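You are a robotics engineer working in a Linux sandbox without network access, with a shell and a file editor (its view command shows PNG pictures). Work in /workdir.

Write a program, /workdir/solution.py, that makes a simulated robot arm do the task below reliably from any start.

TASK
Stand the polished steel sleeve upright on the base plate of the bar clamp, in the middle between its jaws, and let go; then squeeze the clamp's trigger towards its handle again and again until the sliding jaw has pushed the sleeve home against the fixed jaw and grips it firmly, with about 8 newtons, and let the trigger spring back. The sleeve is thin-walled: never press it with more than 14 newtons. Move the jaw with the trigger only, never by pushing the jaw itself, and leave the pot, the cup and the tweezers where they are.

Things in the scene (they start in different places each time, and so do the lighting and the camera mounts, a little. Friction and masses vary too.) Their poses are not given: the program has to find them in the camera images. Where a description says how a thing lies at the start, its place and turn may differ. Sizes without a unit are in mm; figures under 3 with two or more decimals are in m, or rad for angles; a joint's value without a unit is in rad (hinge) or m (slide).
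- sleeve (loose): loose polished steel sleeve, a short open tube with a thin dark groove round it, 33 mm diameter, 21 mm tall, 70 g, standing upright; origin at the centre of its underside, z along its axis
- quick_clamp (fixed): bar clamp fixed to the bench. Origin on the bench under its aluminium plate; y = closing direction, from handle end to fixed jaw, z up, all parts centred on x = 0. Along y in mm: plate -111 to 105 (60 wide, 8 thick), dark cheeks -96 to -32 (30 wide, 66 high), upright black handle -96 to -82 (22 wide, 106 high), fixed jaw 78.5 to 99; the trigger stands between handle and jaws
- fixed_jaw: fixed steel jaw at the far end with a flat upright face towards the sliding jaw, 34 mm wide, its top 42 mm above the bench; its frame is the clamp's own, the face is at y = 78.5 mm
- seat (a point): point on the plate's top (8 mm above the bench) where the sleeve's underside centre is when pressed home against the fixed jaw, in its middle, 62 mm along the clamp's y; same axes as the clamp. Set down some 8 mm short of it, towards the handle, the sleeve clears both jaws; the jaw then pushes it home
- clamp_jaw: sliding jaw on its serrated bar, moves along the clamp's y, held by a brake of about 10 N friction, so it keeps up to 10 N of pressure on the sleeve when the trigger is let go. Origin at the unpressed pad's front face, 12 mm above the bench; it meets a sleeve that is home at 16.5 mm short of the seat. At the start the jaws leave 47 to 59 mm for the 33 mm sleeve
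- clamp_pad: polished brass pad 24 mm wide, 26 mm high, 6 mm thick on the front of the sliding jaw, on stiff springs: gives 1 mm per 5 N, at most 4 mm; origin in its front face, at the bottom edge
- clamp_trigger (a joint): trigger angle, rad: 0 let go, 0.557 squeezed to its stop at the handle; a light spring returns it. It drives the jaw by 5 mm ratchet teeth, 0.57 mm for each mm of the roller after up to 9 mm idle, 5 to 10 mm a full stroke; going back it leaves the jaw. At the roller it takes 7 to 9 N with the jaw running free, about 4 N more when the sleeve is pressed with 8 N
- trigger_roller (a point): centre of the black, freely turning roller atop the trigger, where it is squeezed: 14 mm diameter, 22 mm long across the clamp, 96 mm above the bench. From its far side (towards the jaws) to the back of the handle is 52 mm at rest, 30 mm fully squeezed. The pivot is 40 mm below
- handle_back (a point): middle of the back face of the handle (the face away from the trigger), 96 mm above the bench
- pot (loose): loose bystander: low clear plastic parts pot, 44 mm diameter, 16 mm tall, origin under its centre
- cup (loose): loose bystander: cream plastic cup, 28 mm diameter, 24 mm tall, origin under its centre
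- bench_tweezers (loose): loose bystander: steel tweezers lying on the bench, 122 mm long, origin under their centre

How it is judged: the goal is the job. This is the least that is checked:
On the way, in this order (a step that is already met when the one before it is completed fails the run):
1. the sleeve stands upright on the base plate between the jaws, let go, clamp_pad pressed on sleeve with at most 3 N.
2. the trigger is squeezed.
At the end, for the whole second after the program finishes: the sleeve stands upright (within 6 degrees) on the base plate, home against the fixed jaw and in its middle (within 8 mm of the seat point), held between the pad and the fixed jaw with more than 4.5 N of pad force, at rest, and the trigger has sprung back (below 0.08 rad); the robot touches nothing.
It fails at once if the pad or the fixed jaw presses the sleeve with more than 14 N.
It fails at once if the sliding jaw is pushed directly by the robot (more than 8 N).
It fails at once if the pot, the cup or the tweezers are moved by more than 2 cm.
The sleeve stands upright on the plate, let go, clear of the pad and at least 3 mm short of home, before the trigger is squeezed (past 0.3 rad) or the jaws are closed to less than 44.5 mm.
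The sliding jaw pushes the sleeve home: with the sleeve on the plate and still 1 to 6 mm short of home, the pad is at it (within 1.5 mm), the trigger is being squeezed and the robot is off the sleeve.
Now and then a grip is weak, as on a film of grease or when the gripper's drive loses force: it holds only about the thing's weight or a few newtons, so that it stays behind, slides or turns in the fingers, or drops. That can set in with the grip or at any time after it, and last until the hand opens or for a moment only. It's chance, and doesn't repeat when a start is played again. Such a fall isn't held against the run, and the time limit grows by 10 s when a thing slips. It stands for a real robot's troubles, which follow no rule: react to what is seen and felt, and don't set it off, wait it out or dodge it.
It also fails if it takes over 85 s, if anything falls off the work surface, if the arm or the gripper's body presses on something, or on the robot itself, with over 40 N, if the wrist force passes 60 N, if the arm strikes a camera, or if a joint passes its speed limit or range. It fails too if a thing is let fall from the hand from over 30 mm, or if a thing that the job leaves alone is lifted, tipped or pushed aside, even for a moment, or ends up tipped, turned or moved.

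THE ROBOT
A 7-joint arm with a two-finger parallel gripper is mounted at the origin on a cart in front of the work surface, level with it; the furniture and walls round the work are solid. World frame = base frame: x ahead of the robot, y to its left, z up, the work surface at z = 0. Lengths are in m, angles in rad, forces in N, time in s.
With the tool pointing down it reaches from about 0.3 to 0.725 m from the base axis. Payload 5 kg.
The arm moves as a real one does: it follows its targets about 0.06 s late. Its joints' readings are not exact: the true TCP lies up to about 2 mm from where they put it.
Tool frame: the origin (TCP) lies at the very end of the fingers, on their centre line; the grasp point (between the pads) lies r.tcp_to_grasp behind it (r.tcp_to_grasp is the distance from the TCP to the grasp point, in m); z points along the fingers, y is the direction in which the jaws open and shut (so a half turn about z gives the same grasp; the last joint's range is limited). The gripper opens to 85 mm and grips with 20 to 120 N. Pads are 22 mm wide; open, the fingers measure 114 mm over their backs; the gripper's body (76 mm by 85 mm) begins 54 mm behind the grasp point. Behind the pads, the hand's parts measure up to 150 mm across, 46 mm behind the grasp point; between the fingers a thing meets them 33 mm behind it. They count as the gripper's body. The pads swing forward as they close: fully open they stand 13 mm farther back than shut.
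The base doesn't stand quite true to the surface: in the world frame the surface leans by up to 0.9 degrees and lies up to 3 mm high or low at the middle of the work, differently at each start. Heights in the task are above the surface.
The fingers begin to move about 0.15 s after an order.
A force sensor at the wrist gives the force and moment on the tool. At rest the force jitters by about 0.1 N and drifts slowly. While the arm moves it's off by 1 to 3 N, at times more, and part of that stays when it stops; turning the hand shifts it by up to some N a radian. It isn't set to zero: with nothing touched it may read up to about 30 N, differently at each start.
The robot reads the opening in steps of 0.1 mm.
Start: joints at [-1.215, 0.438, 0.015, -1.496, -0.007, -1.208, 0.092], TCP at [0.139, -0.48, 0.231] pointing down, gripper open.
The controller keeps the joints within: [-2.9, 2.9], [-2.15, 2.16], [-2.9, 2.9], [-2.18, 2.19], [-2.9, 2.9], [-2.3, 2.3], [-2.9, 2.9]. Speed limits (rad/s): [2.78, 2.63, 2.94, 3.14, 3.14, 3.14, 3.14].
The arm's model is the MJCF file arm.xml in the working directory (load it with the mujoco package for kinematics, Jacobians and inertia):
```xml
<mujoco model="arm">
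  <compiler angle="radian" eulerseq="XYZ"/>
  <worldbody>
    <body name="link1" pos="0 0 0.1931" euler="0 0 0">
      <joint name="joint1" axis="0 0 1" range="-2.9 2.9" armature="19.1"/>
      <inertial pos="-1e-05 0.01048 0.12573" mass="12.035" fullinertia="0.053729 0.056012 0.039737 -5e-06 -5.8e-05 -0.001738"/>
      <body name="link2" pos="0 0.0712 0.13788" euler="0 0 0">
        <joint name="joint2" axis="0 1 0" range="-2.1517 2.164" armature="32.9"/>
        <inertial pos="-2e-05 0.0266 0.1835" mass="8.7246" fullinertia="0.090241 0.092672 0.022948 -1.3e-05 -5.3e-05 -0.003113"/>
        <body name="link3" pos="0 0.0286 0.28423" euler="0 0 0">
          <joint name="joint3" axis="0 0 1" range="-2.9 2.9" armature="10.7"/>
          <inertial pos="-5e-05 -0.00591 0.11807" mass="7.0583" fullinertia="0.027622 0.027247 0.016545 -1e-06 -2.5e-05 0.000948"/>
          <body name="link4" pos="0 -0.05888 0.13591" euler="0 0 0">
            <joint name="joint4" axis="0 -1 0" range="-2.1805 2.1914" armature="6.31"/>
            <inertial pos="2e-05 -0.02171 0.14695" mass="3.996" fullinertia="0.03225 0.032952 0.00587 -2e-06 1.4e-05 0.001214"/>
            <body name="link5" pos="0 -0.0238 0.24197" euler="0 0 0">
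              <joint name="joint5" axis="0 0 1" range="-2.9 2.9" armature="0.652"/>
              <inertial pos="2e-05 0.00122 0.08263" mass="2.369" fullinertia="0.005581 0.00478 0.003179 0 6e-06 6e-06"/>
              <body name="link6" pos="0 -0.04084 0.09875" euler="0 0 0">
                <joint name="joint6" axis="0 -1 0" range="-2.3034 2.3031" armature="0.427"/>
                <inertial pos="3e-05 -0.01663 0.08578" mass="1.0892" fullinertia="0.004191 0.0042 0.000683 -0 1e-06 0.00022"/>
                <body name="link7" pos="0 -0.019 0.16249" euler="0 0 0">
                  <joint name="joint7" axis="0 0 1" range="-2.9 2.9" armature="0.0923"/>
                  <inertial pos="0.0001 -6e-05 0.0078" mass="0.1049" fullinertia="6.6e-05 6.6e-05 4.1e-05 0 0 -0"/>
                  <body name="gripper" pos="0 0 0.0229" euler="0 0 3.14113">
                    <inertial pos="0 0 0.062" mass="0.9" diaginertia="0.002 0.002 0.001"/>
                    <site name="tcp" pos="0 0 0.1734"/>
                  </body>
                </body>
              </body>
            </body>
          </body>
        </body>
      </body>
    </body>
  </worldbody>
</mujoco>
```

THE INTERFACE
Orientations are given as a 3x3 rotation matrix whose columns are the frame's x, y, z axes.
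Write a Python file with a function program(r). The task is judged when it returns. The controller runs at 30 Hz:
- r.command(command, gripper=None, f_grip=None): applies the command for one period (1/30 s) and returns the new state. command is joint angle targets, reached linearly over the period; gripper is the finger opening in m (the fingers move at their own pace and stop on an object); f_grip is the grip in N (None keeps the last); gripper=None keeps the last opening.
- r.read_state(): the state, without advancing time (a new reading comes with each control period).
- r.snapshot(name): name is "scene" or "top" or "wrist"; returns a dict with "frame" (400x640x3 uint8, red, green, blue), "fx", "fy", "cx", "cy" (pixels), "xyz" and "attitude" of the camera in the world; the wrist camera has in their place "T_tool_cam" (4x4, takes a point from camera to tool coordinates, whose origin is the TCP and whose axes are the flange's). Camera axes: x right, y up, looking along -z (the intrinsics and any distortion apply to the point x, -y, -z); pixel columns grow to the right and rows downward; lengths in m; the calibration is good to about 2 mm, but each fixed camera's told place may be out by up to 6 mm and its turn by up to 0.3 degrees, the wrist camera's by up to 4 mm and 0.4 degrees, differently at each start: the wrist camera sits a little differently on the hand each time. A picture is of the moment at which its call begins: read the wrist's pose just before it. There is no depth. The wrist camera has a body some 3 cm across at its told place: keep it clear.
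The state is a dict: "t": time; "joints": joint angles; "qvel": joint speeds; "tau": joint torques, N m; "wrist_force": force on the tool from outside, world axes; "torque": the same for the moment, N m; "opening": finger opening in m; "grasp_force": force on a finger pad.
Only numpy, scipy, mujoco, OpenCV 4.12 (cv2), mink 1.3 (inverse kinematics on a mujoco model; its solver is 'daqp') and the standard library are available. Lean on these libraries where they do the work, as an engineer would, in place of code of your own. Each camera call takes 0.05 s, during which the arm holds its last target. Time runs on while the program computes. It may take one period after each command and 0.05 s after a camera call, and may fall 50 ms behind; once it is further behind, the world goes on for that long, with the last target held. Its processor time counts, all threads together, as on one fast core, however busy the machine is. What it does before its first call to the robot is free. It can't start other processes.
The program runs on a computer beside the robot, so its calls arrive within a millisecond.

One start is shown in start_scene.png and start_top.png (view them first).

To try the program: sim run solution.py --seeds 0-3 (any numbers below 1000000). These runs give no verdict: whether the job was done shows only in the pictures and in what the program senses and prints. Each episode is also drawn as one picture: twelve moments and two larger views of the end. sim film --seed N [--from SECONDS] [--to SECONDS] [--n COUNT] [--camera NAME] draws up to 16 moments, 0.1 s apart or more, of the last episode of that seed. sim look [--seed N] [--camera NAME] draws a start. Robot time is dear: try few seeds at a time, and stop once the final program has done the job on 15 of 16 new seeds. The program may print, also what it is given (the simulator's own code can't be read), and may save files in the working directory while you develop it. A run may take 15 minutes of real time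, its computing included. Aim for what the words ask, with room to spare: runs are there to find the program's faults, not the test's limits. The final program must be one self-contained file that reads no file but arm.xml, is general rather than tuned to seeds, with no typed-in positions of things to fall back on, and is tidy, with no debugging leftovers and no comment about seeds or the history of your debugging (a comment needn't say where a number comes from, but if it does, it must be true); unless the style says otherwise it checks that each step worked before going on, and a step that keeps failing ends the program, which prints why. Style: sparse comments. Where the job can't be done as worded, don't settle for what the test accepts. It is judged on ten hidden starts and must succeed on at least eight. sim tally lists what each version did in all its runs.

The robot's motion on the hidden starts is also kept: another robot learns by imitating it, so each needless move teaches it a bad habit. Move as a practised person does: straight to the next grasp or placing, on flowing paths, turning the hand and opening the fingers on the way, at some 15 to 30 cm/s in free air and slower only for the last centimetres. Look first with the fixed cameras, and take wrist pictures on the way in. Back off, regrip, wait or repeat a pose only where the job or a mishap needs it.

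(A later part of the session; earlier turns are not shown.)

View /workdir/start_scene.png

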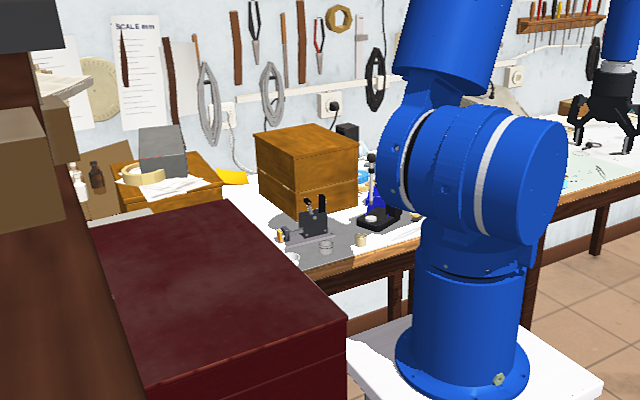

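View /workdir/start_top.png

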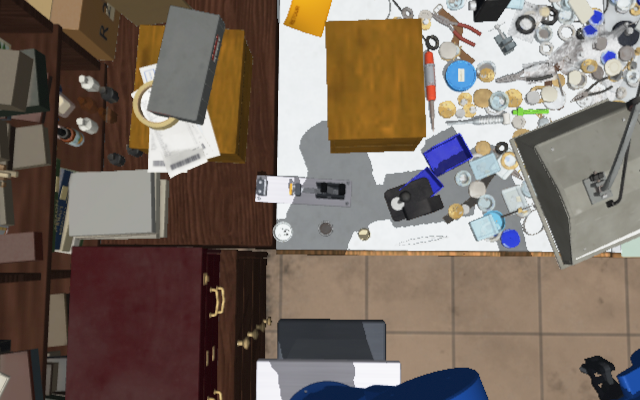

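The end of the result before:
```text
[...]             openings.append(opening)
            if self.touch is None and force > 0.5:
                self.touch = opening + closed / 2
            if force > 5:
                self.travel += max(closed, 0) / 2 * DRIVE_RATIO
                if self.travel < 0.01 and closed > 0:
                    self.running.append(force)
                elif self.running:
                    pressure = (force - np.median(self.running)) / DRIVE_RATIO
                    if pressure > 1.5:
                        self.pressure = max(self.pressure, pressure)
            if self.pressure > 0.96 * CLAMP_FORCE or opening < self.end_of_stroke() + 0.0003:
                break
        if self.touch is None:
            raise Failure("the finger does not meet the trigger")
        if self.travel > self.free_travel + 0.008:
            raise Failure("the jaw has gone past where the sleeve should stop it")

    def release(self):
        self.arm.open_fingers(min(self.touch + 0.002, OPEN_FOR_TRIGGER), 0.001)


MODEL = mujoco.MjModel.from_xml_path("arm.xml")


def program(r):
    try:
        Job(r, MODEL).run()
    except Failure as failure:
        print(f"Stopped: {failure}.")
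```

```bash
cd /workdir && cat solution.py && sim tally | tail -30
```

```text
"""Stand the sleeve between the bar clamp's jaws and pump the trigger until it is gripped."""
import copy

import cv2
import mink
import mujoco
import numpy as np
from scipy.interpolate import BSpline
from scipy.ndimage import gaussian_filter1d
from scipy.spatial.transform import Rotation

cv2.setNumThreads(1)

DT = 1 / 30
UP = np.array([0.0, 0.0, 1.0])
RING = np.array([[np.cos(a), np.sin(a), 0] for a in np.arange(24) * np.pi / 12])

SLEEVE_R, SLEEVE_H, BORE_R, BORE_DEPTH = 0.0165, 0.021, 0.0135, 0.019
PLATE_TOP, JAW_FACE, HANDLE_BACK = 0.008, 0.0785, -0.096
CLUTTER_HEIGHT = 0.2
# The furniture at the far left overhangs beyond this corner. The hand's links pass under it only with the TCP low.
OVERHANG_X, OVERHANG_Y, UNDER_OVERHANG = 0.537, 0.172, 0.041

DARK, LIGHT, STEEL, BRASS = range(4)
CONTRASTS = np.float32([[1, 1, 1], [-1, -1, -1], [6, 0, -3], [-3, -3, 6]]) / 3  # colour mixes that are low on each look
# Clamp parts in mm, as their outlines show in pictures: low corner, high corner, edge radius, look, slides with the pad.
PARTS = [
    ((-29.3, -110.3, 0.8), (29.3, 104.5, 8), 0, LIGHT, False),  # plate
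    ((-14.8, -95.8, 8), (-11.2, -32.6, 65.8), 1, DARK, False),  # cheeks
    ((11.2, -95.8, 8), (14.8, -32.6, 65.8), 1, DARK, False),
    ((-10.5, -96.2, 40), (10.5, -82.4, 105.4), 3, DARK, False),  # handle
    ((-11, -58, 89), (11, -44, 103), 6.9, DARK, False),  # roller
    ((-17, 79.5, 8.8), (17, 99, 41.2), 0, STEEL, False),  # fixed jaw
    ((-12.8, -23.4, 10), (12.8, -11.8, 39.8), 1.5, DARK, True),  # sliding jaw
    ((-12, -5, 37.3), (12, 0, 37.5), 0, BRASS, True),  # top of the pad
    ((-17, 82.2, 41.2), (17, 99.8, 41.4), 0, STEEL, False),  # top of the fixed jaw
]

GRASP_HEIGHT, CARRY_HEIGHT, LOOK_HEIGHT, TRIGGER_HEIGHT, OVER_TRIGGER = 0.007, 0.060, 0.11, 0.087, 0.128
OPEN_FOR_SLEEVE, OPEN_FOR_TRIGGER = 0.048, 0.085
FAST, CREEP, ACCELERATION = 0.28, 0.005, 0.6
GRIP_LIMIT, FIRM_GRIP, CLAMP_FORCE = 20, 6.0, 8.0
PAD_STIFFNESS, DRIVE_RATIO, TRIGGER_SPAN, STROKE = 5000, 0.57, 0.052, 0.019
TRIES = 4


class Failure(Exception):
    """The job cannot go on."""


class Mishap(Exception):
    """The sleeve has to be found and picked up again."""


def rot_z(angle):
    c, s = np.cos(angle), np.sin(angle)
    return np.array([[c, -s, 0], [s, c, 0], [0, 0, 1.0]])


def pointing_down(yaw):
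    return rot_z(yaw) @ np.diag([1.0, -1.0, -1.0])


def hand_boxes(opening, holding=False):
    """Wrist, fingers, links and the held sleeve as boxes in the tool frame."""
    inner = opening / 2
    boxes = [((-0.038, -0.043, -0.17), (0.038, 0.043, -0.105))]
    for half_x, outer, back, front in ((0.012, inner + 0.012, -0.040, 0.0), (0.015, inner + 0.022, -0.055, -0.030),
                                       (0.020, 0.060 + 0.35 * inner, -0.110, -0.052)):
        boxes += [((-half_x, inner, back), (half_x, outer, front)), ((-half_x, -outer, back), (half_x, -inner, front))]
    if holding:
        boxes.append(((-0.02, -0.018, -0.017), (0.02, 0.018, 0.009)))
    return np.array(boxes)


def hidden(eye, points, boxes):
    """For each point and box: does the box lie between the eye and the point?"""
    inverse = 1 / (points - eye + 1e-12).T[:, :, None]
    low, high = inverse * (boxes[:, 0] - eye).T[:, None], inverse * (boxes[:, 1] - eye).T[:, None]
    enter, leave = np.minimum(low, high).max(0), np.maximum(low, high).min(0)
    return (enter < leave) & (enter < 0.995) & (leave > 0)


def sample(image, pixels):
    return cv2.remap(image, pixels.astype(np.float32), None, cv2.INTER_LINEAR, borderMode=cv2.BORDER_REPLICATE)


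def lattice(*axes):
    """All sums of one point from each axis; an axis is (vector, count) and runs from -vector to vector."""
    shares = np.meshgrid(*[np.linspace(-1, 1, count) * (count > 1) for _, count in axes])
    return sum(np.outer(share, vector) for share, (vector, _) in zip(shares, axes))


class View:
    """A picture with its camera. Colours are kept as logarithms, so shadows cancel in differences."""

    def __init__(self, shot, tcp=None, attitude=None, hand=None):
        self.log = cv2.LUT(shot["frame"], np.log(np.arange(256, dtype=np.float32) + 20))
        self.focal, self.centre = np.array([shot["fx"], -shot["fy"]]), np.array([shot["cx"], shot["cy"]])
        self.tcp, self.attitude, self.hand = tcp, attitude, hand
        if tcp is None:
            self.pos, self.rot = np.array(shot["xyz"]), np.array(shot["attitude"])
        else:
            mount = np.array(shot["T_tool_cam"])
            self.pos, self.rot = tcp + attitude @ mount[:3, 3], attitude @ mount[:3, :3]

    def project(self, points):
        local = ((points - self.pos).reshape(-1, 3) @ self.rot).reshape(np.shape(points))
        return self.centre + self.focal * local[..., :2] / -local[..., 2:]

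    def shows(self, points):
        pixels = self.project(points)
        inside = ((pixels > 4) & (pixels < np.array(self.log.shape[1::-1]) - 5)).all(1)
        if self.hand is None:
            return inside
        eye, points = (self.pos - self.tcp) @ self.attitude, (points - self.tcp) @ self.attitude
        return inside & ~hidden(eye, points, self.hand).any(1)


class Chart:
    """A picture redrawn on a level square grid in the world."""

    def __init__(self, view, centre, half, cell):
        span = np.arange(-half, half, cell)
        self.cell = cell
        self.points = np.stack(np.meshgrid(span, span, [0.0], indexing="ij"), -1)[:, :, 0] + centre
        self.log = sample(view.log, view.project(self.points))
        self.grey = (self.log[..., 0] + self.log[..., 1] + self.log[..., 2]) / 3

    def tints(self, blur=0.001):
        """Redness and yellowness."""
        return cv2.split(cv2.GaussianBlur(self.log[..., :2] - self.log[..., 1:], None, blur / self.cell))

    def steps(self, field, outline, normals, gap=0.002):
        """For an outline centred on each cell: the field inside less the field outside, point by point."""
        size, border = len(field), int(0.03 / self.cell)
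        padded = np.pad(field, border, mode="edge")

        def shifted(offsets):
            cells = np.rint(offsets[:, :2] / self.cell).astype(int) + border
            return np.array([padded[i:i + size, j:j + size] for i, j in cells])
        return shifted(outline - gap * normals) - shifted(outline + gap * normals)

    def peak(self, score):
        score = cv2.GaussianBlur(score.astype(np.float32), None, 0.8)
        return self.points.reshape(-1, 3)[score.argmax()], float(score.max())

    def round_kernel(self, radius):
        return cv2.getStructuringElement(cv2.MORPH_ELLIPSE, (2 * int(radius / self.cell) + 1,) * 2)


class Clamp:
    """Pose of the clamp, and the place of the pad's face along its y axis."""

    def __init__(self, origin, yaw, pad=JAW_FACE - 0.053):
        self.origin, self.rot, self.pad = np.array(origin, float), rot_z(yaw), pad

    @property
    def yaw(self):
        return np.arctan2(self.rot[1, 0], self.rot[0, 0])

    def to_world(self, points):
        return np.asarray(points) @ self.rot.T + self.origin

    def to_local(self, points):
        return (np.asarray(points) - self.origin) @ self.rot

    def between_jaws(self):
        return self.to_world([0, (self.pad + JAW_FACE) / 2, PLATE_TOP])

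    def boxes(self):
        return np.array([np.array([lo, hi]) / 1000 + [0, self.pad * slides, 0] for lo, hi, _, _, slides in PARTS])

    def tops(self):
        return self.to_world([(x, y, hi[2]) for lo, hi in self.boxes()[:-1] for x in (lo[0], hi[0])
                              for y in np.linspace(lo[1], hi[1], 2 + int((hi[1] - lo[1]) / 0.015))])

    def outline(self, eye):
        """Points on the parts' visible outlines, their outward normals and their part numbers."""
        boxes, edges = self.boxes(), []
        for part, box in enumerate(boxes):
            radius = PARTS[part][2] / 1000
            core = box + [[radius], [-radius]]
            facing = [eye < core[0], eye > core[1]]
            for along, a, b in ((0, 1, 2), (1, 2, 0), (2, 0, 1))[:1 if radius > 0.005 else 3]:
                length = box[1, along] - box[0, along] - 2 * min(radius + 0.001, 0.004)
                count = int(length / (0.002 if along == 0 else 0.005))
                for i, j in ((0, 0), (0, 1), (1, 0), (1, 1)):
                    if count < 1 or facing[i][a] == facing[j][b]:
                        continue
                    edge = np.zeros((count, 7))
                    normal = np.array([core[j, b] - eye[b], eye[a] - core[i, a]])
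                    normal *= np.sign(normal @ [i - 0.5, j - 0.5]) / np.hypot(*normal)
                    edge[:, along] = box[:, along].sum() / 2 + length * np.arange(1 - count, count, 2) / (2 * count)
                    edge[:, [a, b, 3 + a, 3 + b, 6]] = *([core[i, a], core[j, b]] + radius * normal), *normal, part
                    edges.append(edge)
        edges = np.vstack(edges)
        parts = edges[:, 6].astype(int)
        seen = ~(hidden(eye, edges[:, :3], boxes) & (parts[:, None] != np.arange(len(boxes)))).any(1)
        return edges[seen, :3], edges[seen, 3:6], parts[seen]

    def edge_profiles(self, view, reach):
        """Edge strength across each outline point, by half pixels, its shift per unknown (see move),
        whether it slides, and how far it can be trusted (the plate's bevel shows differently on different grounds)."""
        local, normals, parts = self.outline(self.to_local(view.pos))
        points = self.to_world(local)
        pixels = view.project(points)
        keep = np.unique((pixels / 1.5).astype(int) @ [1, 4096], return_index=True)[1]
        keep = keep[view.shows(points[keep])]
        if len(keep) < 30:
            return None
        points, normals, parts, pixels = points[keep], normals[keep] @ self.rot.T, parts[keep], pixels[keep]
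        per_metre = (view.project(points[:, None] + 1e-4 * np.eye(3)) - pixels[:, None]) / 1e-4
        tangent = np.einsum("nk,nkp->np", np.cross(normals, points - view.pos), per_metre)
        across = tangent[:, ::-1] * [1, -1] / np.linalg.norm(tangent, axis=1, keepdims=True)
        shift = np.einsum("nkp,np->nk", per_metre, across)
        outward = np.sign((shift * normals).sum(1, keepdims=True))
        across, shift = across * outward, shift * outward
        look, slides = np.array([part[3:] for part in PARTS])[parts].T
        jacobian = np.c_[shift, np.cross(points - self.origin, shift), slides * (shift @ self.rot[:, 1])]
        steps = np.arange(-2 * reach - 2, 2 * reach + 3) / 2
        colour = sample(view.log, pixels[:, None] + steps[:, None] * across[:, None])
        signal = (colour @ CONTRASTS[look, :, None])[..., 0]
        return np.maximum(signal[:, 4:] - signal[:, :-4], 0), jacobian, slides.astype(bool), np.where(look == LIGHT, 0.25, 1)

    def move(self, delta):
        self.origin = self.origin + delta[:3]
        self.rot = Rotation.from_rotvec(delta[3:6]).as_matrix() @ self.rot
        self.pad += delta[6]

    def fitted(self, view, spread, z_spread, yaw_spread, pad_spread):
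        """A copy fitted to the picture's edges, and the share of its outline that found an edge."""
        fit = copy.copy(self)
        ray = view.pos - self.to_world([0, -0.02, 0.04])
        side, ahead = np.r_[self.rot[:, 0], np.zeros(4)], np.r_[self.rot[:, 1], np.zeros(4)]
        nearer = 2 * z_spread * np.r_[ray / ray[2], np.zeros(4)]
        turn = yaw_spread * np.r_[-0.04 * self.rot[:, 0], 0, 0, 1, 0]
        slide = pad_spread * np.eye(7)[6]
        coarse = [lattice((spread * side, 17), (spread * ahead, 17)), lattice((spread * side / 3, 9), (turn, 9), (nearer, 3)),
                  lattice((slide, 21))]
        fine = [lattice((0.003 * side, 11), (0.003 * ahead, 11), (nearer, 13 if z_spread > 0.001 else 1)),
                lattice((0.001 * side, 5), (turn / 2, 9)), lattice((slide, 21))]
        delta = np.zeros(7)
        for searches, size, blur in ((coarse, max(spread, pad_spread), 3), (fine, 0.005, 1.2)):
            reach = int(1.3 * size * view.focal[0] / (view.pos[2] - 0.05)) + 5
            moved, delta = delta, np.zeros(7)
            fit.move(moved)
            profiles = fit.edge_profiles(view, reach)
            if profiles is None:
                return fit, 0.0
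            strength, jacobian, slides, trust = profiles
            votes = gaussian_filter1d(np.tanh(strength / 0.4), blur, axis=1) * trust[:, None]
            for search in searches:
                counted = np.flatnonzero(slides == (search is searches[-1]))
                column = np.clip(2 * ((delta + search) @ jacobian[counted].T + reach) + 0.5, 0, 4 * reach).astype(int)
                tally = votes.take(column + counted * votes.shape[1]).sum(1)
                delta = delta + search[np.argmax(tally - 10 * np.linalg.norm(search, axis=1))]

        prior = np.diag(np.array([spread, spread, z_spread, 2 * z_spread, 2 * z_spread, yaw_spread, pad_spread]) ** -2)
        rows, window = np.arange(len(strength))[:, None], np.arange(-6, 7)
        for width in (1.5, 1.2, 1, 1, 0.8):
            expected = jacobian @ delta
            near = np.clip(np.rint(2 * (expected + reach)).astype(int)[:, None] + window, 2, 4 * reach - 2)
            peak = near[rows[:, 0], (strength[rows, near] * np.exp(-(window / width) ** 2 / 32)).argmax(1)]
            near = peak[:, None] + window[4:-4]
            mass = strength[rows, near] ** 2 + 1e-9
            found = (mass * near).sum(1) / mass.sum(1) / 2 - reach
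            weight = np.clip(strength[rows[:, 0], peak] / 0.2 - 0.2, 0, 1) / (1 + ((found - expected) / width) ** 2) ** 2
            weighted = jacobian.T * weight * trust
            delta = np.linalg.solve(weighted @ jacobian + prior, weighted @ found - prior @ moved)
        fit.move(delta)
        return fit, float(np.mean(weight > 0.25))


def clamp_templates(cell):
    span = np.arange(-0.116, 0.117, cell)
    grid = np.stack(np.meshgrid(span, span, indexing="ij"), -1)
    plate, left, right, _, _, fixed, sliding = Clamp(np.zeros(3), 0).boxes()[:7, :, :2]
    boxes = np.array([plate, [left[0], right[1]], fixed, sliding])
    for yaw in np.radians(np.arange(-180, 180, 7.5)):
        local = (grid @ rot_z(yaw)[:2, :2])[:, :, None]
        inside = ((local > boxes[:, 0]) & (local < boxes[:, 1])).all(3)
        window, dark = inside[..., 0] / inside[..., 0].sum(), inside[..., 1:].any(2)
        pattern = window * ((window * dark).sum() - dark)
        yield yaw, window, pattern / np.sqrt((pattern ** 2).sum() * inside[..., 0].sum())


TEMPLATES = list(clamp_templates(0.004))


def find_clamp(top):
    chart = Chart(top, [0.5, 0, 0.05], 0.32, 0.004)
    grey = chart.grey
    brass = cv2.morphologyEx(chart.tints()[1], cv2.MORPH_TOPHAT, chart.round_kernel(0.009))
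    brass = cv2.dilate(np.tanh(brass * (grey > np.percentile(grey, 90) - 0.7) / 0.2), chart.round_kernel(0.013))
    matches, fits = [], []
    for yaw, window, pattern in TEMPLATES:
        variance = cv2.filter2D(grey ** 2, -1, window) - cv2.filter2D(grey, -1, window) ** 2
< truncated lines 299-556 >
...       yaws = self.place_yaw + np.radians(np.arange(-60, 230, 10))
        yaws = yaws[np.abs(yaws - np.arctan2(self.sleeve[1], self.sleeve[0])) < 2.7]
        poses = [pose(self.sleeve + GRASP_HEIGHT * UP, yaw) for yaw in yaws]
        tops = np.vstack([self.clamp.tops(), self.clutter])
        gaps = clearance(poses, hand_boxes(OPEN_FOR_SLEEVE), tops[tops[:, 2] > self.sleeve[2] + 0.003]).min(1)
        return yaws[np.argmax(np.minimum(gaps, 0.018) - 0.003 * np.abs(yaws - self.place_yaw))]

    def refit_clamp(self, view, spread=0.008, pad_spread=0.003):
        clamp, support = self.clamp.fitted(view, spread, 0.004, 0.015, pad_spread)
        if support > 0.33:
            self.clamp = clamp
        return support > 0.33

    def on_surface(self, point):
        """The point put down on the plate if it is over it, else on the bench."""
        x, y, _ = self.clamp.to_local(point)
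        plate = self.clamp.boxes()[0]
        on_plate = abs(x) < plate[1, 0] and plate[0, 1] < y < plate[1, 1]
        return np.r_[point[:2], self.clamp.origin[2] + PLATE_TOP * on_plate]

    def well_placed(self, sleeve):
        x, y, _ = self.clamp.to_local(sleeve)
        return abs(x) < 0.004 and self.clamp.pad + 0.003 < y - SLEEVE_R and y + SLEEVE_R < JAW_FACE - 0.005

    def approach(self):
        start, over = self.arm.pose, pose(self.sleeve + LOOK_HEIGHT * UP, self.grasp_yaw())
        high = pose([*over[:2], start[2]], over[3])
        middle = (start + high) / 2
        middle[:2] *= 0.44 / np.hypot(*middle[:2])
        routes = [[start, middle, high - lift(sag), over] for sag in (0.04, 0)]
        routes += [[start, middle, high + share * (middle - high), high, over] for share in (0.5, 0.25, 0.1)]
        self.arm.follow(self.clearest(routes, hand_boxes(OPEN_FOR_SLEEVE), 0.025), OPEN_FOR_SLEEVE, 0.08)

    def sight_sleeve(self):
        """Sees the sleeve from above, which also shows by how much the top picture was out."""
        view = self.arm.look()
        sleeve = find_sleeve(view, self.sleeve, 0.026)
        if sleeve is None:
            raise Mishap("the sleeve is not where it was seen")
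        self.clamp.origin += sleeve - self.sleeve
        self.clutter += sleeve - self.sleeve
        self.refit_clamp(view)
        self.sight = sleeve - view.pos
        self.sleeve = sleeve + self.clamp.origin[2] * self.sight / self.sight[2]

    def pick(self):
        arm, sleeve = self.arm, self.sleeve
        # The bench's seen height is as much the camera's error as the bench's own, so half of it is trusted.
        grasp = pose(sleeve + (GRASP_HEIGHT - self.clamp.origin[2] / 2) * UP, arm.pose[3])
        x, y, _ = self.clamp.to_local(sleeve)
        if abs(x) < 0.06 and abs(y) < 0.14:  # a finger may be over the plate
            grasp[2] = max(grasp[2], PLATE_TOP + 0.004 + self.clamp.origin[2] / 2)
        if not arm.lower(self.way_down(grasp)):
            arm.follow([arm.pose + lift(0.01)])
            raise Mishap("the fingers met something on the way down")
        self.close_lightly()
        self.grasp = arm.forward(arm.state["joints"])

    def close_lightly(self):
        """Closes by position, since the gripper's least force is more than the sleeve may bear."""
        arm = self.arm
        for _ in range(2):
            for tick in range(24):
                arm.step(opening=2 * SLEEVE_R - 0.0011 - 0.00003 * max(tick - 10, 0), grip=GRIP_LIMIT)
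                if arm.state["grasp_force"] > FIRM_GRIP:
                    return
            arm.open_fingers(OPEN_FOR_SLEEVE, 0.006)
        raise Mishap("the fingers got no firm hold of the sleeve")

    def grip_lost(self):
        return self.arm.state["grasp_force"] < 0.3

    def carry(self):
        while not self.arm.follow(self.carry_route(), end_speed=0.04, stop=self.grip_lost):
            self.arm.settle()
            if self.grip_lost():
                raise Mishap("the sleeve slipped from the fingers")

    def carry_route(self):
        """Up and round the clamp's tall parts into the gap from the side, or failing that over the top."""
        start, clamp = self.arm.pose, self.clamp
        over = self.over(clamp.between_jaws(), CARRY_HEIGHT + clamp.origin[2] / 2, self.place_yaw)
        (x, y, _), (end_x, end_y, _) = clamp.to_local([start[:3], over[:3]])

        def route(rise, *vias):
            height, turn = over[2] + rise, over[3] - start[3]
            vias = [pose([*clamp.to_world([u, v, 0])[:2], height], start[3] + share * turn) for u, v, share in vias]
            return [start, *self.way_up(start, height), *vias, over + lift(rise), over]

        routes = [route(0.006, (0.7 * x, end_y, 0.85))]
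        for swing in (0.025, 0.05, 0.075):
            side = x + np.sign(x) * swing
            routes.append(route(0.006, (side, 0.7 * y, 0.4), (0.65 * side, end_y, 0.85)))
        routes = [r for r in routes if curve(r)[:, 0].min() > min(self.bench_edge + 0.02, start[0] - 0.005)]
        routes += [route(0.075, (x + share * (end_x - x), y + 0.5 * (end_y - y), 0.6)) for share in (0.5, 0.8, 1.1)]
        return self.clearest(routes, hand_boxes(2 * SLEEVE_R, True), 0.01)

    def set_down(self):
        arm = self.arm
        view = arm.look(holding=True)
        rise = -self.clamp.origin[2]
        if not self.refit_clamp(view):
            raise Failure("the clamp is not to be seen in the wrist picture")
        rise += self.clamp.origin[2]
        tcp, attitude = self.grasp
        offset = (self.sleeve + rise * self.sight / self.sight[2] - tcp) @ attitude
        seen = find_sleeve(view, view.tcp + view.attitude @ offset, 0.01)
        margin = 0.001 + 0.012 * np.linalg.norm(view.tcp[:2] - tcp[:2])  # the bench leans
        if seen is None:
            margin += 0.01
        else:
            seen = (seen - view.tcp) @ view.attitude
            # A sleeve that has sunk in the fingers looks shifted towards the camera.
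            margin += 2.2 * max(seen[0] - offset[0] - 0.0015, 0)
            offset[0] += np.clip(seen[0] - offset[0], -0.004, 0.004) / 2
            offset[1] = self.camera_bias = seen[1]
        self.sleeve = self.clamp.between_jaws()
        down = pose(self.sleeve - view.attitude @ offset, self.place_yaw)
        if arm.lower(self.way_down(down + lift(margin)), CREEP, self.grip_lost):
            self.touch_down(down[2] - 0.005)
        if arm.tcp()[2] > down[2] + 0.025 and not self.grip_lost():
            raise Failure("the sleeve met a jaw on the way down")
        arm.open_fingers(OPEN_FOR_SLEEVE, 0.006)
        sleeve = find_sleeve(arm.look(), self.sleeve, 0.015)
        if sleeve is None or not self.well_placed(sleeve):
            raise Mishap("the sleeve does not stand in the middle between the jaws")

    def touch_down(self, lowest):
        arm = self.arm
        forces = [arm.push_up()]
        while arm.tcp()[2] > lowest and arm.pose[2] > lowest - 0.004 and not self.grip_lost():
            arm.step(arm.pose - lift(CREEP * DT))
            forces.append(arm.push_up())
            if forces[-1] - np.median(forces[-12:-1]) > 1.0:
                arm.step(pose([*arm.pose[:2], arm.tcp()[2] + 0.0005], arm.pose[3]), OPEN_FOR_SLEEVE)
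                break
        arm.speed = 0.0

    def find_again(self):
        """Finds the sleeve after a mishap and brings the hand over it; True if it already stands as it should."""
        arm, last = self.arm, self.arm.pose[:3]
        if arm.state["opening"] < OPEN_FOR_SLEEVE - 0.006:
            arm.open_fingers(OPEN_FOR_SLEEVE, 0.006)
        for height, radius in ((OVER_TRIGGER, 0.07), (CLUTTER_HEIGHT + 0.03, 0.16)):
            arm.follow(self.way_up(arm.pose, max(height, arm.pose[2] + 0.002)), OPEN_FOR_SLEEVE)
            view = arm.look()
            self.refit_clamp(view)
            rough = find_sleeve(view, self.on_surface(last), radius)
            sleeve = None if rough is None else find_sleeve(view, self.on_surface(rough), 0.012)
            if sleeve is not None:
                break
        else:
            raise Failure("the sleeve is lost or no longer upright")
        if self.well_placed(sleeve):
            return True
        self.sleeve, self.sight = sleeve, sleeve - view.pos
        over = self.over(sleeve, OVER_TRIGGER, self.grasp_yaw())
        if np.linalg.norm((over - arm.pose) * Arm.METRIC) > 0.015:
            routes = [[arm.pose, pose([*arm.pose[:2], z], arm.pose[3]), pose([*over[:2], z], over[3]), over]
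                      for z in (arm.pose[2] + 0.01, CLUTTER_HEIGHT + 0.04)]
            arm.follow(self.clearest(routes, hand_boxes(OPEN_FOR_SLEEVE), 0.01), end_speed=0.04)
            view = arm.look()
            closer = find_sleeve(view, sleeve, 0.015)
            if closer is not None:
                self.sleeve, self.sight = closer, closer - view.pos
        return False

    def straddle_trigger(self):
        """Puts the hand where the rear finger all but meets the handle as the front one ends the stroke."""
        arm, yaw = self.arm, self.place_yaw + np.pi / 2
        centre = np.array([0, HANDLE_BACK + 0.015, 0])
        over = pose(self.clamp.to_world(centre + OVER_TRIGGER * UP), yaw)
        up = self.way_up(arm.pose, max(over[2] + 0.012, arm.pose[2]))
        arm.follow([*up, over + lift(0.022), over], OPEN_FOR_TRIGGER, 0.05, open_after=0.2 + 0.2 * len(up))
        view = arm.look()
        if not self.refit_clamp(view):
            raise Failure("the trigger is not to be seen in the wrist picture")
        point = self.clamp.to_world(centre + (TRIGGER_HEIGHT - self.clamp.origin[2] / 2) * UP)
        if not arm.lower(self.way_down(pose(point - self.camera_bias * view.attitude[:, 1], yaw))):
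            arm.follow([over])
            raise Failure("the fingers met the handle or the trigger from above")

    def pump(self):
        """Squeezes and releases until the pad presses with CLAMP_FORCE; returns the force reached."""
        trigger = Trigger(self.arm, JAW_FACE - 2 * SLEEVE_R - self.clamp.pad)
        for _ in range(9):
            trigger.squeeze()
            if trigger.pressure > 0.9 * CLAMP_FORCE:
                self.arm.open_fingers(OPEN_FOR_TRIGGER)
                return trigger.pressure
            trigger.release()
        self.arm.open_fingers(OPEN_FOR_TRIGGER)
        raise Failure("the jaw does not close on the sleeve")

    def withdraw(self):
        """Lifts the hand off and checks that it was the sleeve, home against the fixed jaw, that stopped the pad."""
        self.arm.follow([self.arm.pose + lift(0.05)])
        home = self.clamp.pad = JAW_FACE - 2 * SLEEVE_R
        if self.refit_clamp(self.arm.look(), 0.004, 0.008) and abs(self.clamp.pad - home) > 0.003:
            raise Failure("the pad has stopped, but not where the sleeve would be home")


class Trigger:
    """Works the trigger with the fingers alone, the arm at rest, so the roller moves half as far as the opening."""
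    PER_OPENING = PAD_STIFFNESS * DRIVE_RATIO / 2  # pad force per metre of opening, once the sleeve is home

    def __init__(self, arm, free_travel):
        self.arm, self.free_travel = arm, free_travel
        self.touch = None  # opening at which the finger meets the roller
        self.running = []  # roller forces with the jaw running free
        self.travel = self.pressure = 0.0

    def end_of_stroke(self):
        if self.touch is None:
            return 0.05
        return max(self.touch - 2 * STROKE, 2 * TRIGGER_SPAN - self.touch + 0.002)

    def squeeze(self):
        arm = self.arm
        openings = [arm.state["opening"]]
        order = openings[0]
        while len(openings) < 10 or openings[-8] - openings[-1] > 0.00015:
            # No order goes beyond the opening that would give the wanted pressure.
            safe = openings[-1] - (CLAMP_FORCE - self.pressure) / self.PER_OPENING
            order = min(order, max(safe, order - 0.0011, self.end_of_stroke()))
            arm.step(opening=order, grip=GRIP_LIMIT)
            opening, force = arm.state["opening"], 2 * arm.state["grasp_force"]  # one of the two pads is loaded
            closed = openings[-1] - opening
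            openings.append(opening)
            if self.touch is None and force > 0.5:
                self.touch = opening + closed / 2
            if force > 5:
                self.travel += max(closed, 0) / 2 * DRIVE_RATIO
                if self.travel < 0.01 and closed > 0:
                    self.running.append(force)
                elif self.running:
                    pressure = (force - np.median(self.running)) / DRIVE_RATIO
                    if pressure > 1.5:
                        self.pressure = max(self.pressure, pressure)
            if self.pressure > 0.96 * CLAMP_FORCE or opening < self.end_of_stroke() + 0.0003:
                break
        if self.touch is None:
            raise Failure("the finger does not meet the trigger")
        if self.travel > self.free_travel + 0.008:
            raise Failure("the jaw has gone past where the sleeve should stop it")

    def release(self):
        self.arm.open_fingers(min(self.touch + 0.002, OPEN_FOR_TRIGGER), 0.001)


MODEL = mujoco.MjModel.from_xml_path("arm.xml")


def program(r):
    try:
        Job(r, MODEL).run()
    except Failure as failure:
        print(f"Stopped: {failure}.")
versions 1-1: 2 runs
version 2, dev/hover.py: 1 runs, on seeds 0; peak wrist force 1 N, highest fall 0 mm, largest shift of a thing to be left alone 0 mm
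version 3, dev/logged.py: 1 runs, on seeds 0; peak wrist force 40 N, highest fall 0 mm, largest shift of a thing to be left alone 0 mm
version 4, dev/logged.py: 1 runs, on seeds 0; peak wrist force 19 N, highest fall 0 mm, largest shift of a thing to be left alone 0 mm
version 5, dev/logged.py: 4 runs, on seeds 7,20,33,39; peak wrist force 39 N, highest fall 0 mm, largest shift of a thing to be left alone 0 mm
version 6, dev/logged.py: 4 runs, on seeds 7,14,32,48; peak wrist force 56 N, highest fall 0 mm, largest shift of a thing to be left alone 0 mm
version 7, dev/probe.py: 1 runs, on seeds 20; peak wrist force 7 N, highest fall 0 mm, largest shift of a thing to be left alone 0 mm
version 8, dev/logged.py: 4 runs, on seeds 7,32,78,145; peak wrist force 13 N, highest fall 0 mm, largest shift of a thing to be left alone 0 mm
version 9, dev/logged.py: 8 runs, on seeds 300-307; peak wrist force 13 N, highest fall 0 mm, largest shift of a thing to be left alone 0 mm
version 10, dev/drop.py: 1 runs, on seeds 1; peak wrist force 12 N, highest fall 0 mm, largest shift of a thing to be left alone 0 mm
version 11, dev/drop.py: 1 runs, on seeds 2; peak wrist force 12 N, highest fall 46 mm, largest shift of a thing to be left alone 0 mm
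version 12, dev/drop.py: 1 runs, on seeds 3; peak wrist force 12 N, highest fall 37 mm, largest shift of a thing to be left alone 0 mm
version 13, dev/drop.py: 1 runs, on seeds 4; peak wrist force 12 N, highest fall 29 mm, largest shift of a thing to be left alone 0 mm
The program as it stands hasn't run.
```

```bash
cd /workdir && sed -n 296,560p solution.py
```

```bash
cd /workdir && time sim run solution.py --seeds 600-603
```

```text
    matches, fits = [], []
    for yaw, window, pattern in TEMPLATES:
        variance = cv2.filter2D(grey ** 2, -1, window) - cv2.filter2D(grey, -1, window) ** 2
        score = cv2.filter2D(grey, -1, pattern) / np.sqrt(variance + 0.01)
        score += 0.25 * np.roll(brass, np.rint(rot_z(yaw)[:2, 1] * -0.022 / chart.cell).astype(int), (0, 1))
        matches.append((score.max(), yaw, chart.points.reshape(-1, 3)[score.argmax()] * [1, 1, 0]))
    for _, yaw, origin in sorted(matches, key=lambda match: -match[0])[:10]:
        rough, _ = Clamp(origin, yaw).fitted(top, 0.009, 1e-4, 0.08, 0.007)
        fits.append(rough.fitted(top, 0.003, 1e-4, 0.02, 0.005))
        if fits[-1][1] > 0.42:
            break
    clamp, support = max(fits, key=lambda fit: fit[1])
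    if support < 0.25:
        raise Failure("the clamp is not to be seen in the top picture")
    return clamp


def sleeve_scores(view, chart):
    """How like the sleeve each cell is: a bright rim, with the brownish floor seen through it as a lens."""
    ray = chart.points[len(chart.points) // 2, len(chart.points) // 2] - view.pos
    shift = BORE_DEPTH / 2 * ray * [1, 1, 0] / -ray[2]
    normals = RING[BORE_R * np.abs(RING @ shift) >= min(shift @ shift, 0.7 * BORE_R * np.linalg.norm(shift))]
    lens = BORE_R * normals - np.sign(normals @ shift)[:, None] * shift
    red, yellow = chart.tints()
    floor = np.tanh(chart.steps(red + 0.5 * yellow, lens, normals) / 0.03).mean(0)
    grey = cv2.GaussianBlur(chart.grey, None, 0.0007 / chart.cell)
    rim = np.tanh(chart.steps(grey, BORE_R * RING + shift, RING, 0.0015) / -0.06).mean(0)
    core = int(0.01 / chart.cell)
    red, yellow = (cv2.blur(tint, (core, core)) for tint in (red, yellow))
    yellower = np.median(chart.steps(yellow - red, 0.01 * RING[::4], RING[::4], 0.01), 0)
    return (floor + rim) / 2 - np.clip((yellower - 0.025) / 0.05, 0, 1) - np.clip((red - 0.12) / 0.05, 0, 1)


def find_sleeve(view, guess, radius):
    """Underside centre of the upright sleeve near the guess and at its height, or None."""
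    middle = (SLEEVE_H - BORE_DEPTH / 2) * UP
    chart = Chart(view, guess + middle, radius + 0.021, max(0.0007, radius / 80))
    near = np.linalg.norm(chart.points - guess - middle, axis=2) < radius
    centre, score = chart.peak(sleeve_scores(view, chart) * near)
    return centre - middle if score > 0.45 else None


def survey(top, clamp):
    """The sleeve, points on top of everything round it that the hand must keep clear of, and the bench's near edge."""
    chart = Chart(top, [0.52, 0, 0.012], 0.28, 0.002)
    red, yellow = chart.tints()
    local = clamp.to_local(chart.points)
    on_clamp = (np.abs(local[..., 0]) < 0.04) & (np.abs(local[..., 1]) < 0.125)
    bright = chart.grey > np.percentile(chart.grey, 90) - 0.1
    tinted = np.hypot(red - np.median(red[bright]), yellow - np.median(yellow[bright])) > 0.07
    plain = ~tinted & (chart.grey > np.median(chart.grey[bright]) - 0.78)
    labels = cv2.connectedComponents((plain | on_clamp).astype(np.uint8))[1]
    free = ((labels == labels[on_clamp][0]) & ~on_clamp).astype(np.uint8)
    bench = cv2.fillConvexPoly(np.zeros_like(free), cv2.convexHull(cv2.findNonZero(free)), 1)
    bulky = cv2.morphologyEx(bench & ~plain & ~on_clamp, cv2.MORPH_OPEN, chart.round_kernel(0.018))
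    openness = cv2.blur((plain | (bench == 0) | on_clamp).astype(np.float32), (51, 51))
    loose = (bench > 0) & ~on_clamp & (openness > 0.75) & (cv2.dilate(bulky, chart.round_kernel(0.02)) == 0)

    creamy = np.tanh(chart.steps(yellow - red, 0.014 * RING, RING, 0.003) / 0.06).mean(0) * (cv2.blur(red, (5, 5)) < 0.1)
    cup, _ = chart.peak(creamy * loose)
    loose &= np.linalg.norm(chart.points - cup, axis=2) > 0.025
    sleeve, score = chart.peak(sleeve_scores(top, chart) * loose)
    if score < 0.2:
        raise Failure("the sleeve is not to be seen in the top picture")
    loose &= np.linalg.norm(chart.points - sleeve, axis=2) > 0.035
    pot, _ = chart.peak(np.tanh(np.abs(chart.steps(chart.grey, 0.023 * RING, RING, 0.0015)) / 0.05).mean(0) * loose)
    outlines = cv2.findContours(bulky, cv2.RETR_LIST, cv2.CHAIN_APPROX_NONE)[0]
    tops = [chart.points[c[::4, 0, 1], c[::4, 0, 0]] * [1, 1, 0] + CLUTTER_HEIGHT * UP for c in outlines]
    tops += [cup * [1, 1, 0] + 0.014 * RING[::2] + 0.024 * UP, pot * [1, 1, 0] + 0.022 * RING[::2] + 0.016 * UP]
    return sleeve * [1, 1, 0], np.vstack(tops), chart.points[bench > 0, 0].min()


def clearance(poses, boxes, tops):
    """For each pose (x, y, z, yaw) and each of the tops: the gap between the hand and a column standing under it."""
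    body_and_camera = [((-0.038, -0.043, -0.17), (0.038, 0.043, -0.072)), ((0.03, -0.02, -0.17), (0.086, 0.02, -0.122))]
    boxes, poses = np.vstack([boxes, body_and_camera]), np.atleast_2d(poses)
    dx, dy, dz = (tops[None] - poses[:, None, :3]).transpose(2, 0, 1)
    c, s = np.cos(poses[:, 3:]), np.sin(poses[:, 3:])
    x, y = c * dx + s * dy, s * dx - c * dy
    return np.sqrt(np.min([((x - x.clip(lo[0], hi[0])) ** 2 + (y - y.clip(lo[1], hi[1])) ** 2
                            + np.maximum(-dz - hi[2], 0) ** 2) for lo, hi in boxes], 0))


def curve(controls, count=200):
    """Points of the quadratic spline that rounds the corners of the control polygon."""
    degree = min(2, len(controls) - 1)
    knots = np.r_[[0] * degree, np.linspace(0, 1, len(controls) - degree + 1), [1] * degree]
    return BSpline(knots, np.array(controls), degree)(np.linspace(0, 1, count))


def pose(point, yaw):
    return np.r_[point, yaw]


def lift(height):
    return pose(height * UP, 0)


class Arm:
    """Moves the hand, pointing down, through poses (x, y, z, yaw)."""
    METRIC = np.array([1, 1, 1, 0.13])

    def __init__(self, r, model):
        self.r, self.state = r, r.read_state()
        self.measured = mink.Configuration(model)
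        self.ordered = mink.Configuration(model, np.array(self.state["joints"]))
        self.reach = mink.FrameTask("tcp", "site", position_cost=1.0, orientation_cost=1.0)
        self.keep_elbow = mink.PostureTask(model, cost=0.1 * np.eye(7)[2])
        self.keep_elbow.set_target_from_configuration(self.ordered)
        self.limits = [mink.ConfigurationLimit(model, min_distance_from_limits=0.02)]
        point, attitude = self.forward(self.state["joints"])
        self.pose, self.speed = pose(point, np.arctan2(attitude[1, 0], attitude[0, 0])), 0.0

    def forward(self, joints):
        self.measured.update(np.array(joints))
        frame = self.measured.get_transform_frame_to_world("tcp", "site")
        return frame.translation(), frame.rotation().as_matrix()

    def tcp(self):
        return self.forward(self.state["joints"])[0]

    def step(self, target=None, opening=None, grip=None):
        if target is not None:
            attitude = mink.SO3.from_matrix(pointing_down(target[3]))
            self.reach.set_target(mink.SE3.from_rotation_and_translation(attitude, target[:3]))
            for _ in range(2):
                velocity = mink.solve_ik(self.ordered, [self.reach, self.keep_elbow], DT, "daqp", 1e-8, limits=self.limits)
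                self.ordered.integrate_inplace(velocity, DT)
            if np.linalg.norm(self.reach.compute_error(self.ordered)) > 0.005:
                raise Failure(f"the pose {target.round(3)} is out of reach")
            self.pose = np.array(target)
        self.state = self.r.command(self.ordered.q, opening, grip)

    def settle(self):
        for _ in range(4):
            self.step()

    def follow(self, controls, opening=None, end_speed=0.0, stop=None, open_after=0.0):
        """Glides from the present pose past the controls to the last one; False if stop() cut it short."""
        path = curve([self.pose, *controls])
        moves = np.diff(path, axis=0) * self.METRIC
        lengths = np.linalg.norm(moves, axis=1) + 1e-9
        along = np.r_[0, np.cumsum(lengths)]
        bend = np.linalg.norm(np.diff(moves / lengths[:, None], axis=0), axis=1) / lengths[1:]
        taper = (end_speed or 0.015) + 5 * (along[-1] - along[1:-1])
        limit = np.minimum(np.sqrt(1.5 * ACCELERATION / (bend + 1e-9)), taper)
        squared = np.r_[self.speed, np.minimum(limit, FAST), end_speed] ** 2
        gain = 2 * ACCELERATION * along
        squared = np.minimum.accumulate(squared - gain) + gain
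        speed = np.sqrt(np.maximum(np.minimum.accumulate((squared + gain)[::-1])[::-1] - gain, 0))
        times = np.r_[0, np.cumsum(2 * lengths / (speed[1:] + speed[:-1] + 1e-9))]
        for t in np.linspace(0, times[-1], max(round(times[-1] / DT), 1) + 1)[1:]:
            before = self.pose
            self.step(np.array([np.interp(t, times, column) for column in path.T]), opening if t > open_after else None)
            if stop and stop():
                self.brake(self.pose - before)
                return False
        self.speed = end_speed
        return True

    def brake(self, stride):
        count = int(np.linalg.norm(stride * self.METRIC) / DT ** 2 / (4 * ACCELERATION))
        for share in np.linspace(1, 0, count + 2)[1:-1]:
            self.step(self.pose + share * stride)
        self.speed = 0.0

    def push_up(self):
        return self.state["wrist_force"][2]

    def lower(self, controls, end_speed=0.0, stop=lambda: False):
        """Follows the controls down; False if the hand met something on the way or stop() held."""
        rest = self.push_up()
        while not self.follow(controls, None, end_speed, lambda: self.push_up() - rest > 5 or stop()):
            self.settle()  # the force reading is only sure at rest
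            if self.push_up() - rest > 4 or stop():
                return False
            controls = [control for control in controls[:-1] if control[2] < self.pose[2]] + controls[-1:]
        return True

    def open_fingers(self, opening, enough=0.002):
        for _ in range(45):
            self.step(opening=opening)
            if self.state["opening"] > opening - enough:
                return
        raise Failure("the fingers do not open")

    def look(self, holding=False):
        state = self.r.read_state()
        return View(self.r.snapshot("wrist"), *self.forward(state["joints"]), hand_boxes(state["opening"], holding))


class Job:
    def __init__(self, r, model):
        self.arm = Arm(r, model)
        top = View(r.snapshot("top"))
        self.clamp = find_clamp(top)
        self.sleeve, self.clutter, self.bench_edge = survey(top, self.clamp)
        self.place_yaw = (self.clamp.yaw + 1.0) % np.pi - 1.0 - np.pi / 2
        self.sight = self.grasp = None  # line of sight to the sleeve, and the hand's frame when it closed on it
        self.camera_bias = 0.0  # how far the wrist pictures misplace things along the tool's y axis

    def run(self):
        self.approach()
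        for attempt in range(TRIES):
            try:
                if attempt == 0:
                    self.sight_sleeve()
                elif self.find_again():
                    break
                self.pick()
                self.carry()
                self.set_down()
                break
            except Mishap as mishap:
                print(f"Mishap: {mishap}.")
        else:
            raise Failure("the sleeve could not be stood between the jaws")
        self.straddle_trigger()
        force = self.pump()
        self.withdraw()
        print(f"Done: the clamp grips the sleeve with about {force:.1f} N.")

    def obstacles(self):
        corner, along = np.array([OVERHANG_X, OVERHANG_Y, CLUTTER_HEIGHT]), np.arange(0, 0.12, 0.01)[:, None]
        return np.vstack([self.clamp.tops(), self.clutter, corner + along * [1, 0, 0], corner + along * [0, 1, 0]])

    def over(self, point, height, yaw):
        """The pose from which to come down to a point: above it, or beside it if it is by the overhang."""
        excess = point[0] + 0.08 - OVERHANG_X
        aside = excess if point[1] + 0.035 > OVERHANG_Y and 0 < excess < 0.04 else 0
        return pose(np.r_[point[:2], height] - aside * self.clamp.rot[:, 0] * np.sign(self.clamp.rot[0, 0]), yaw)

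    def way_up(self, start, height):
        """Control poses from a pose low down to the given height."""
        top = self.over(start, height, start[3])
        if np.allclose(top[:2], start[:2]):
            return [top]
        low = max(UNDER_OVERHANG, start[2] + 0.001)
        return [pose([*start[:2], low], start[3]), pose([*top[:2], low], start[3]), top]

    def way_down(self, target):
        here = self.arm.pose
        drop = here[2] - target[2]
        *sideways, top = self.way_up(target, here[2] - 0.4 * drop)
        return [*sideways[::-1], target] if sideways else [here - lift(0.15 * drop), top, target]

    def clearest(self, routes, boxes, wanted):
        """The first of the routes (control poses, start included) that keeps the wanted gap, else the widest."""
        tops, margins = self.obstacles(), []
        ends = [clearance(end, boxes, tops) for end in (routes[0][0], routes[0][-1])]
        # Nothing can be given a wider berth than the route's own ends give it.
        wanted = np.minimum(wanted, 0.8 * np.minimum(*ends)[0])
        for route in routes:
            margins.append((clearance(curve(route, 25), boxes, tops) - wanted).min())
            if margins[-1] >= 0:
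                break
        return routes[len(margins) - 1 - np.argmax(margins[::-1])][1:]

    def grasp_yaw(self):
        """The turn of the hand that keeps it clear of its neighbours and leaves little turning to do."""
        yaws = self.place_yaw + np.radians(np.arange(-60, 230, 10))
        yaws = yaws[np.abs(yaws - np.arctan2(self.sleeve[1], self.sleeve[0])) < 2.7]
        poses = [pose(self.sleeve + GRASP_HEIGHT * UP, yaw) for yaw in yaws]
        tops = np.vstack([self.clamp.tops(), self.clutter])
        gaps = clearance(poses, hand_boxes(OPEN_FOR_SLEEVE), tops[tops[:, 2] > self.sleeve[2] + 0.003]).min(1)
```

```text
seed 600: ran (19.19 s, 0.16 s of it while the program computed)
  peaks (forces smoothed over 0.04 s; joint_speed as a share of its limit): {'wrist_N': 12.54, 'joint_speed': 0.67}
  printed:
    Done: the clamp grips the sleeve with about 7.8 N.
seed 601: ran (17.87 s, 0.13 s of it while the program computed)
  peaks (forces smoothed over 0.04 s; joint_speed as a share of its limit): {'wrist_N': 12.41, 'joint_speed': 0.68}
  printed:
    Done: the clamp grips the sleeve with about 7.8 N.
seed 602: ran (17.32 s, 0.12 s of it while the program computed)
  peaks (forces smoothed over 0.04 s; joint_speed as a share of its limit): {'wrist_N': 12.43, 'joint_speed': 0.65}
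  printed:
    Done: the clamp grips the sleeve with about 7.7 N.
seed 603: ran (17.33 s, 0.17 s of it while the program computed)
  peaks (forces smoothed over 0.04 s; joint_speed as a share of its limit): {'wrist_N': 12.79, 'joint_speed': 0.67}
  printed:
    Done: the clamp grips the sleeve with about 7.8 N.
seed 600 drawn, picture: /workdir/pics/film_34_600.png
seed 601 drawn, picture: /workdir/pics/film_34_601.png
seed 602 drawn, picture: /workdir/pics/film_34_602.png
seed 603 drawn, picture: /workdir/pics/film_34_603.png
4 run

real	2m42.249s
user	0m0.082s
sys	0m0.027s
```

View /workdir/pics/film_34_600.png

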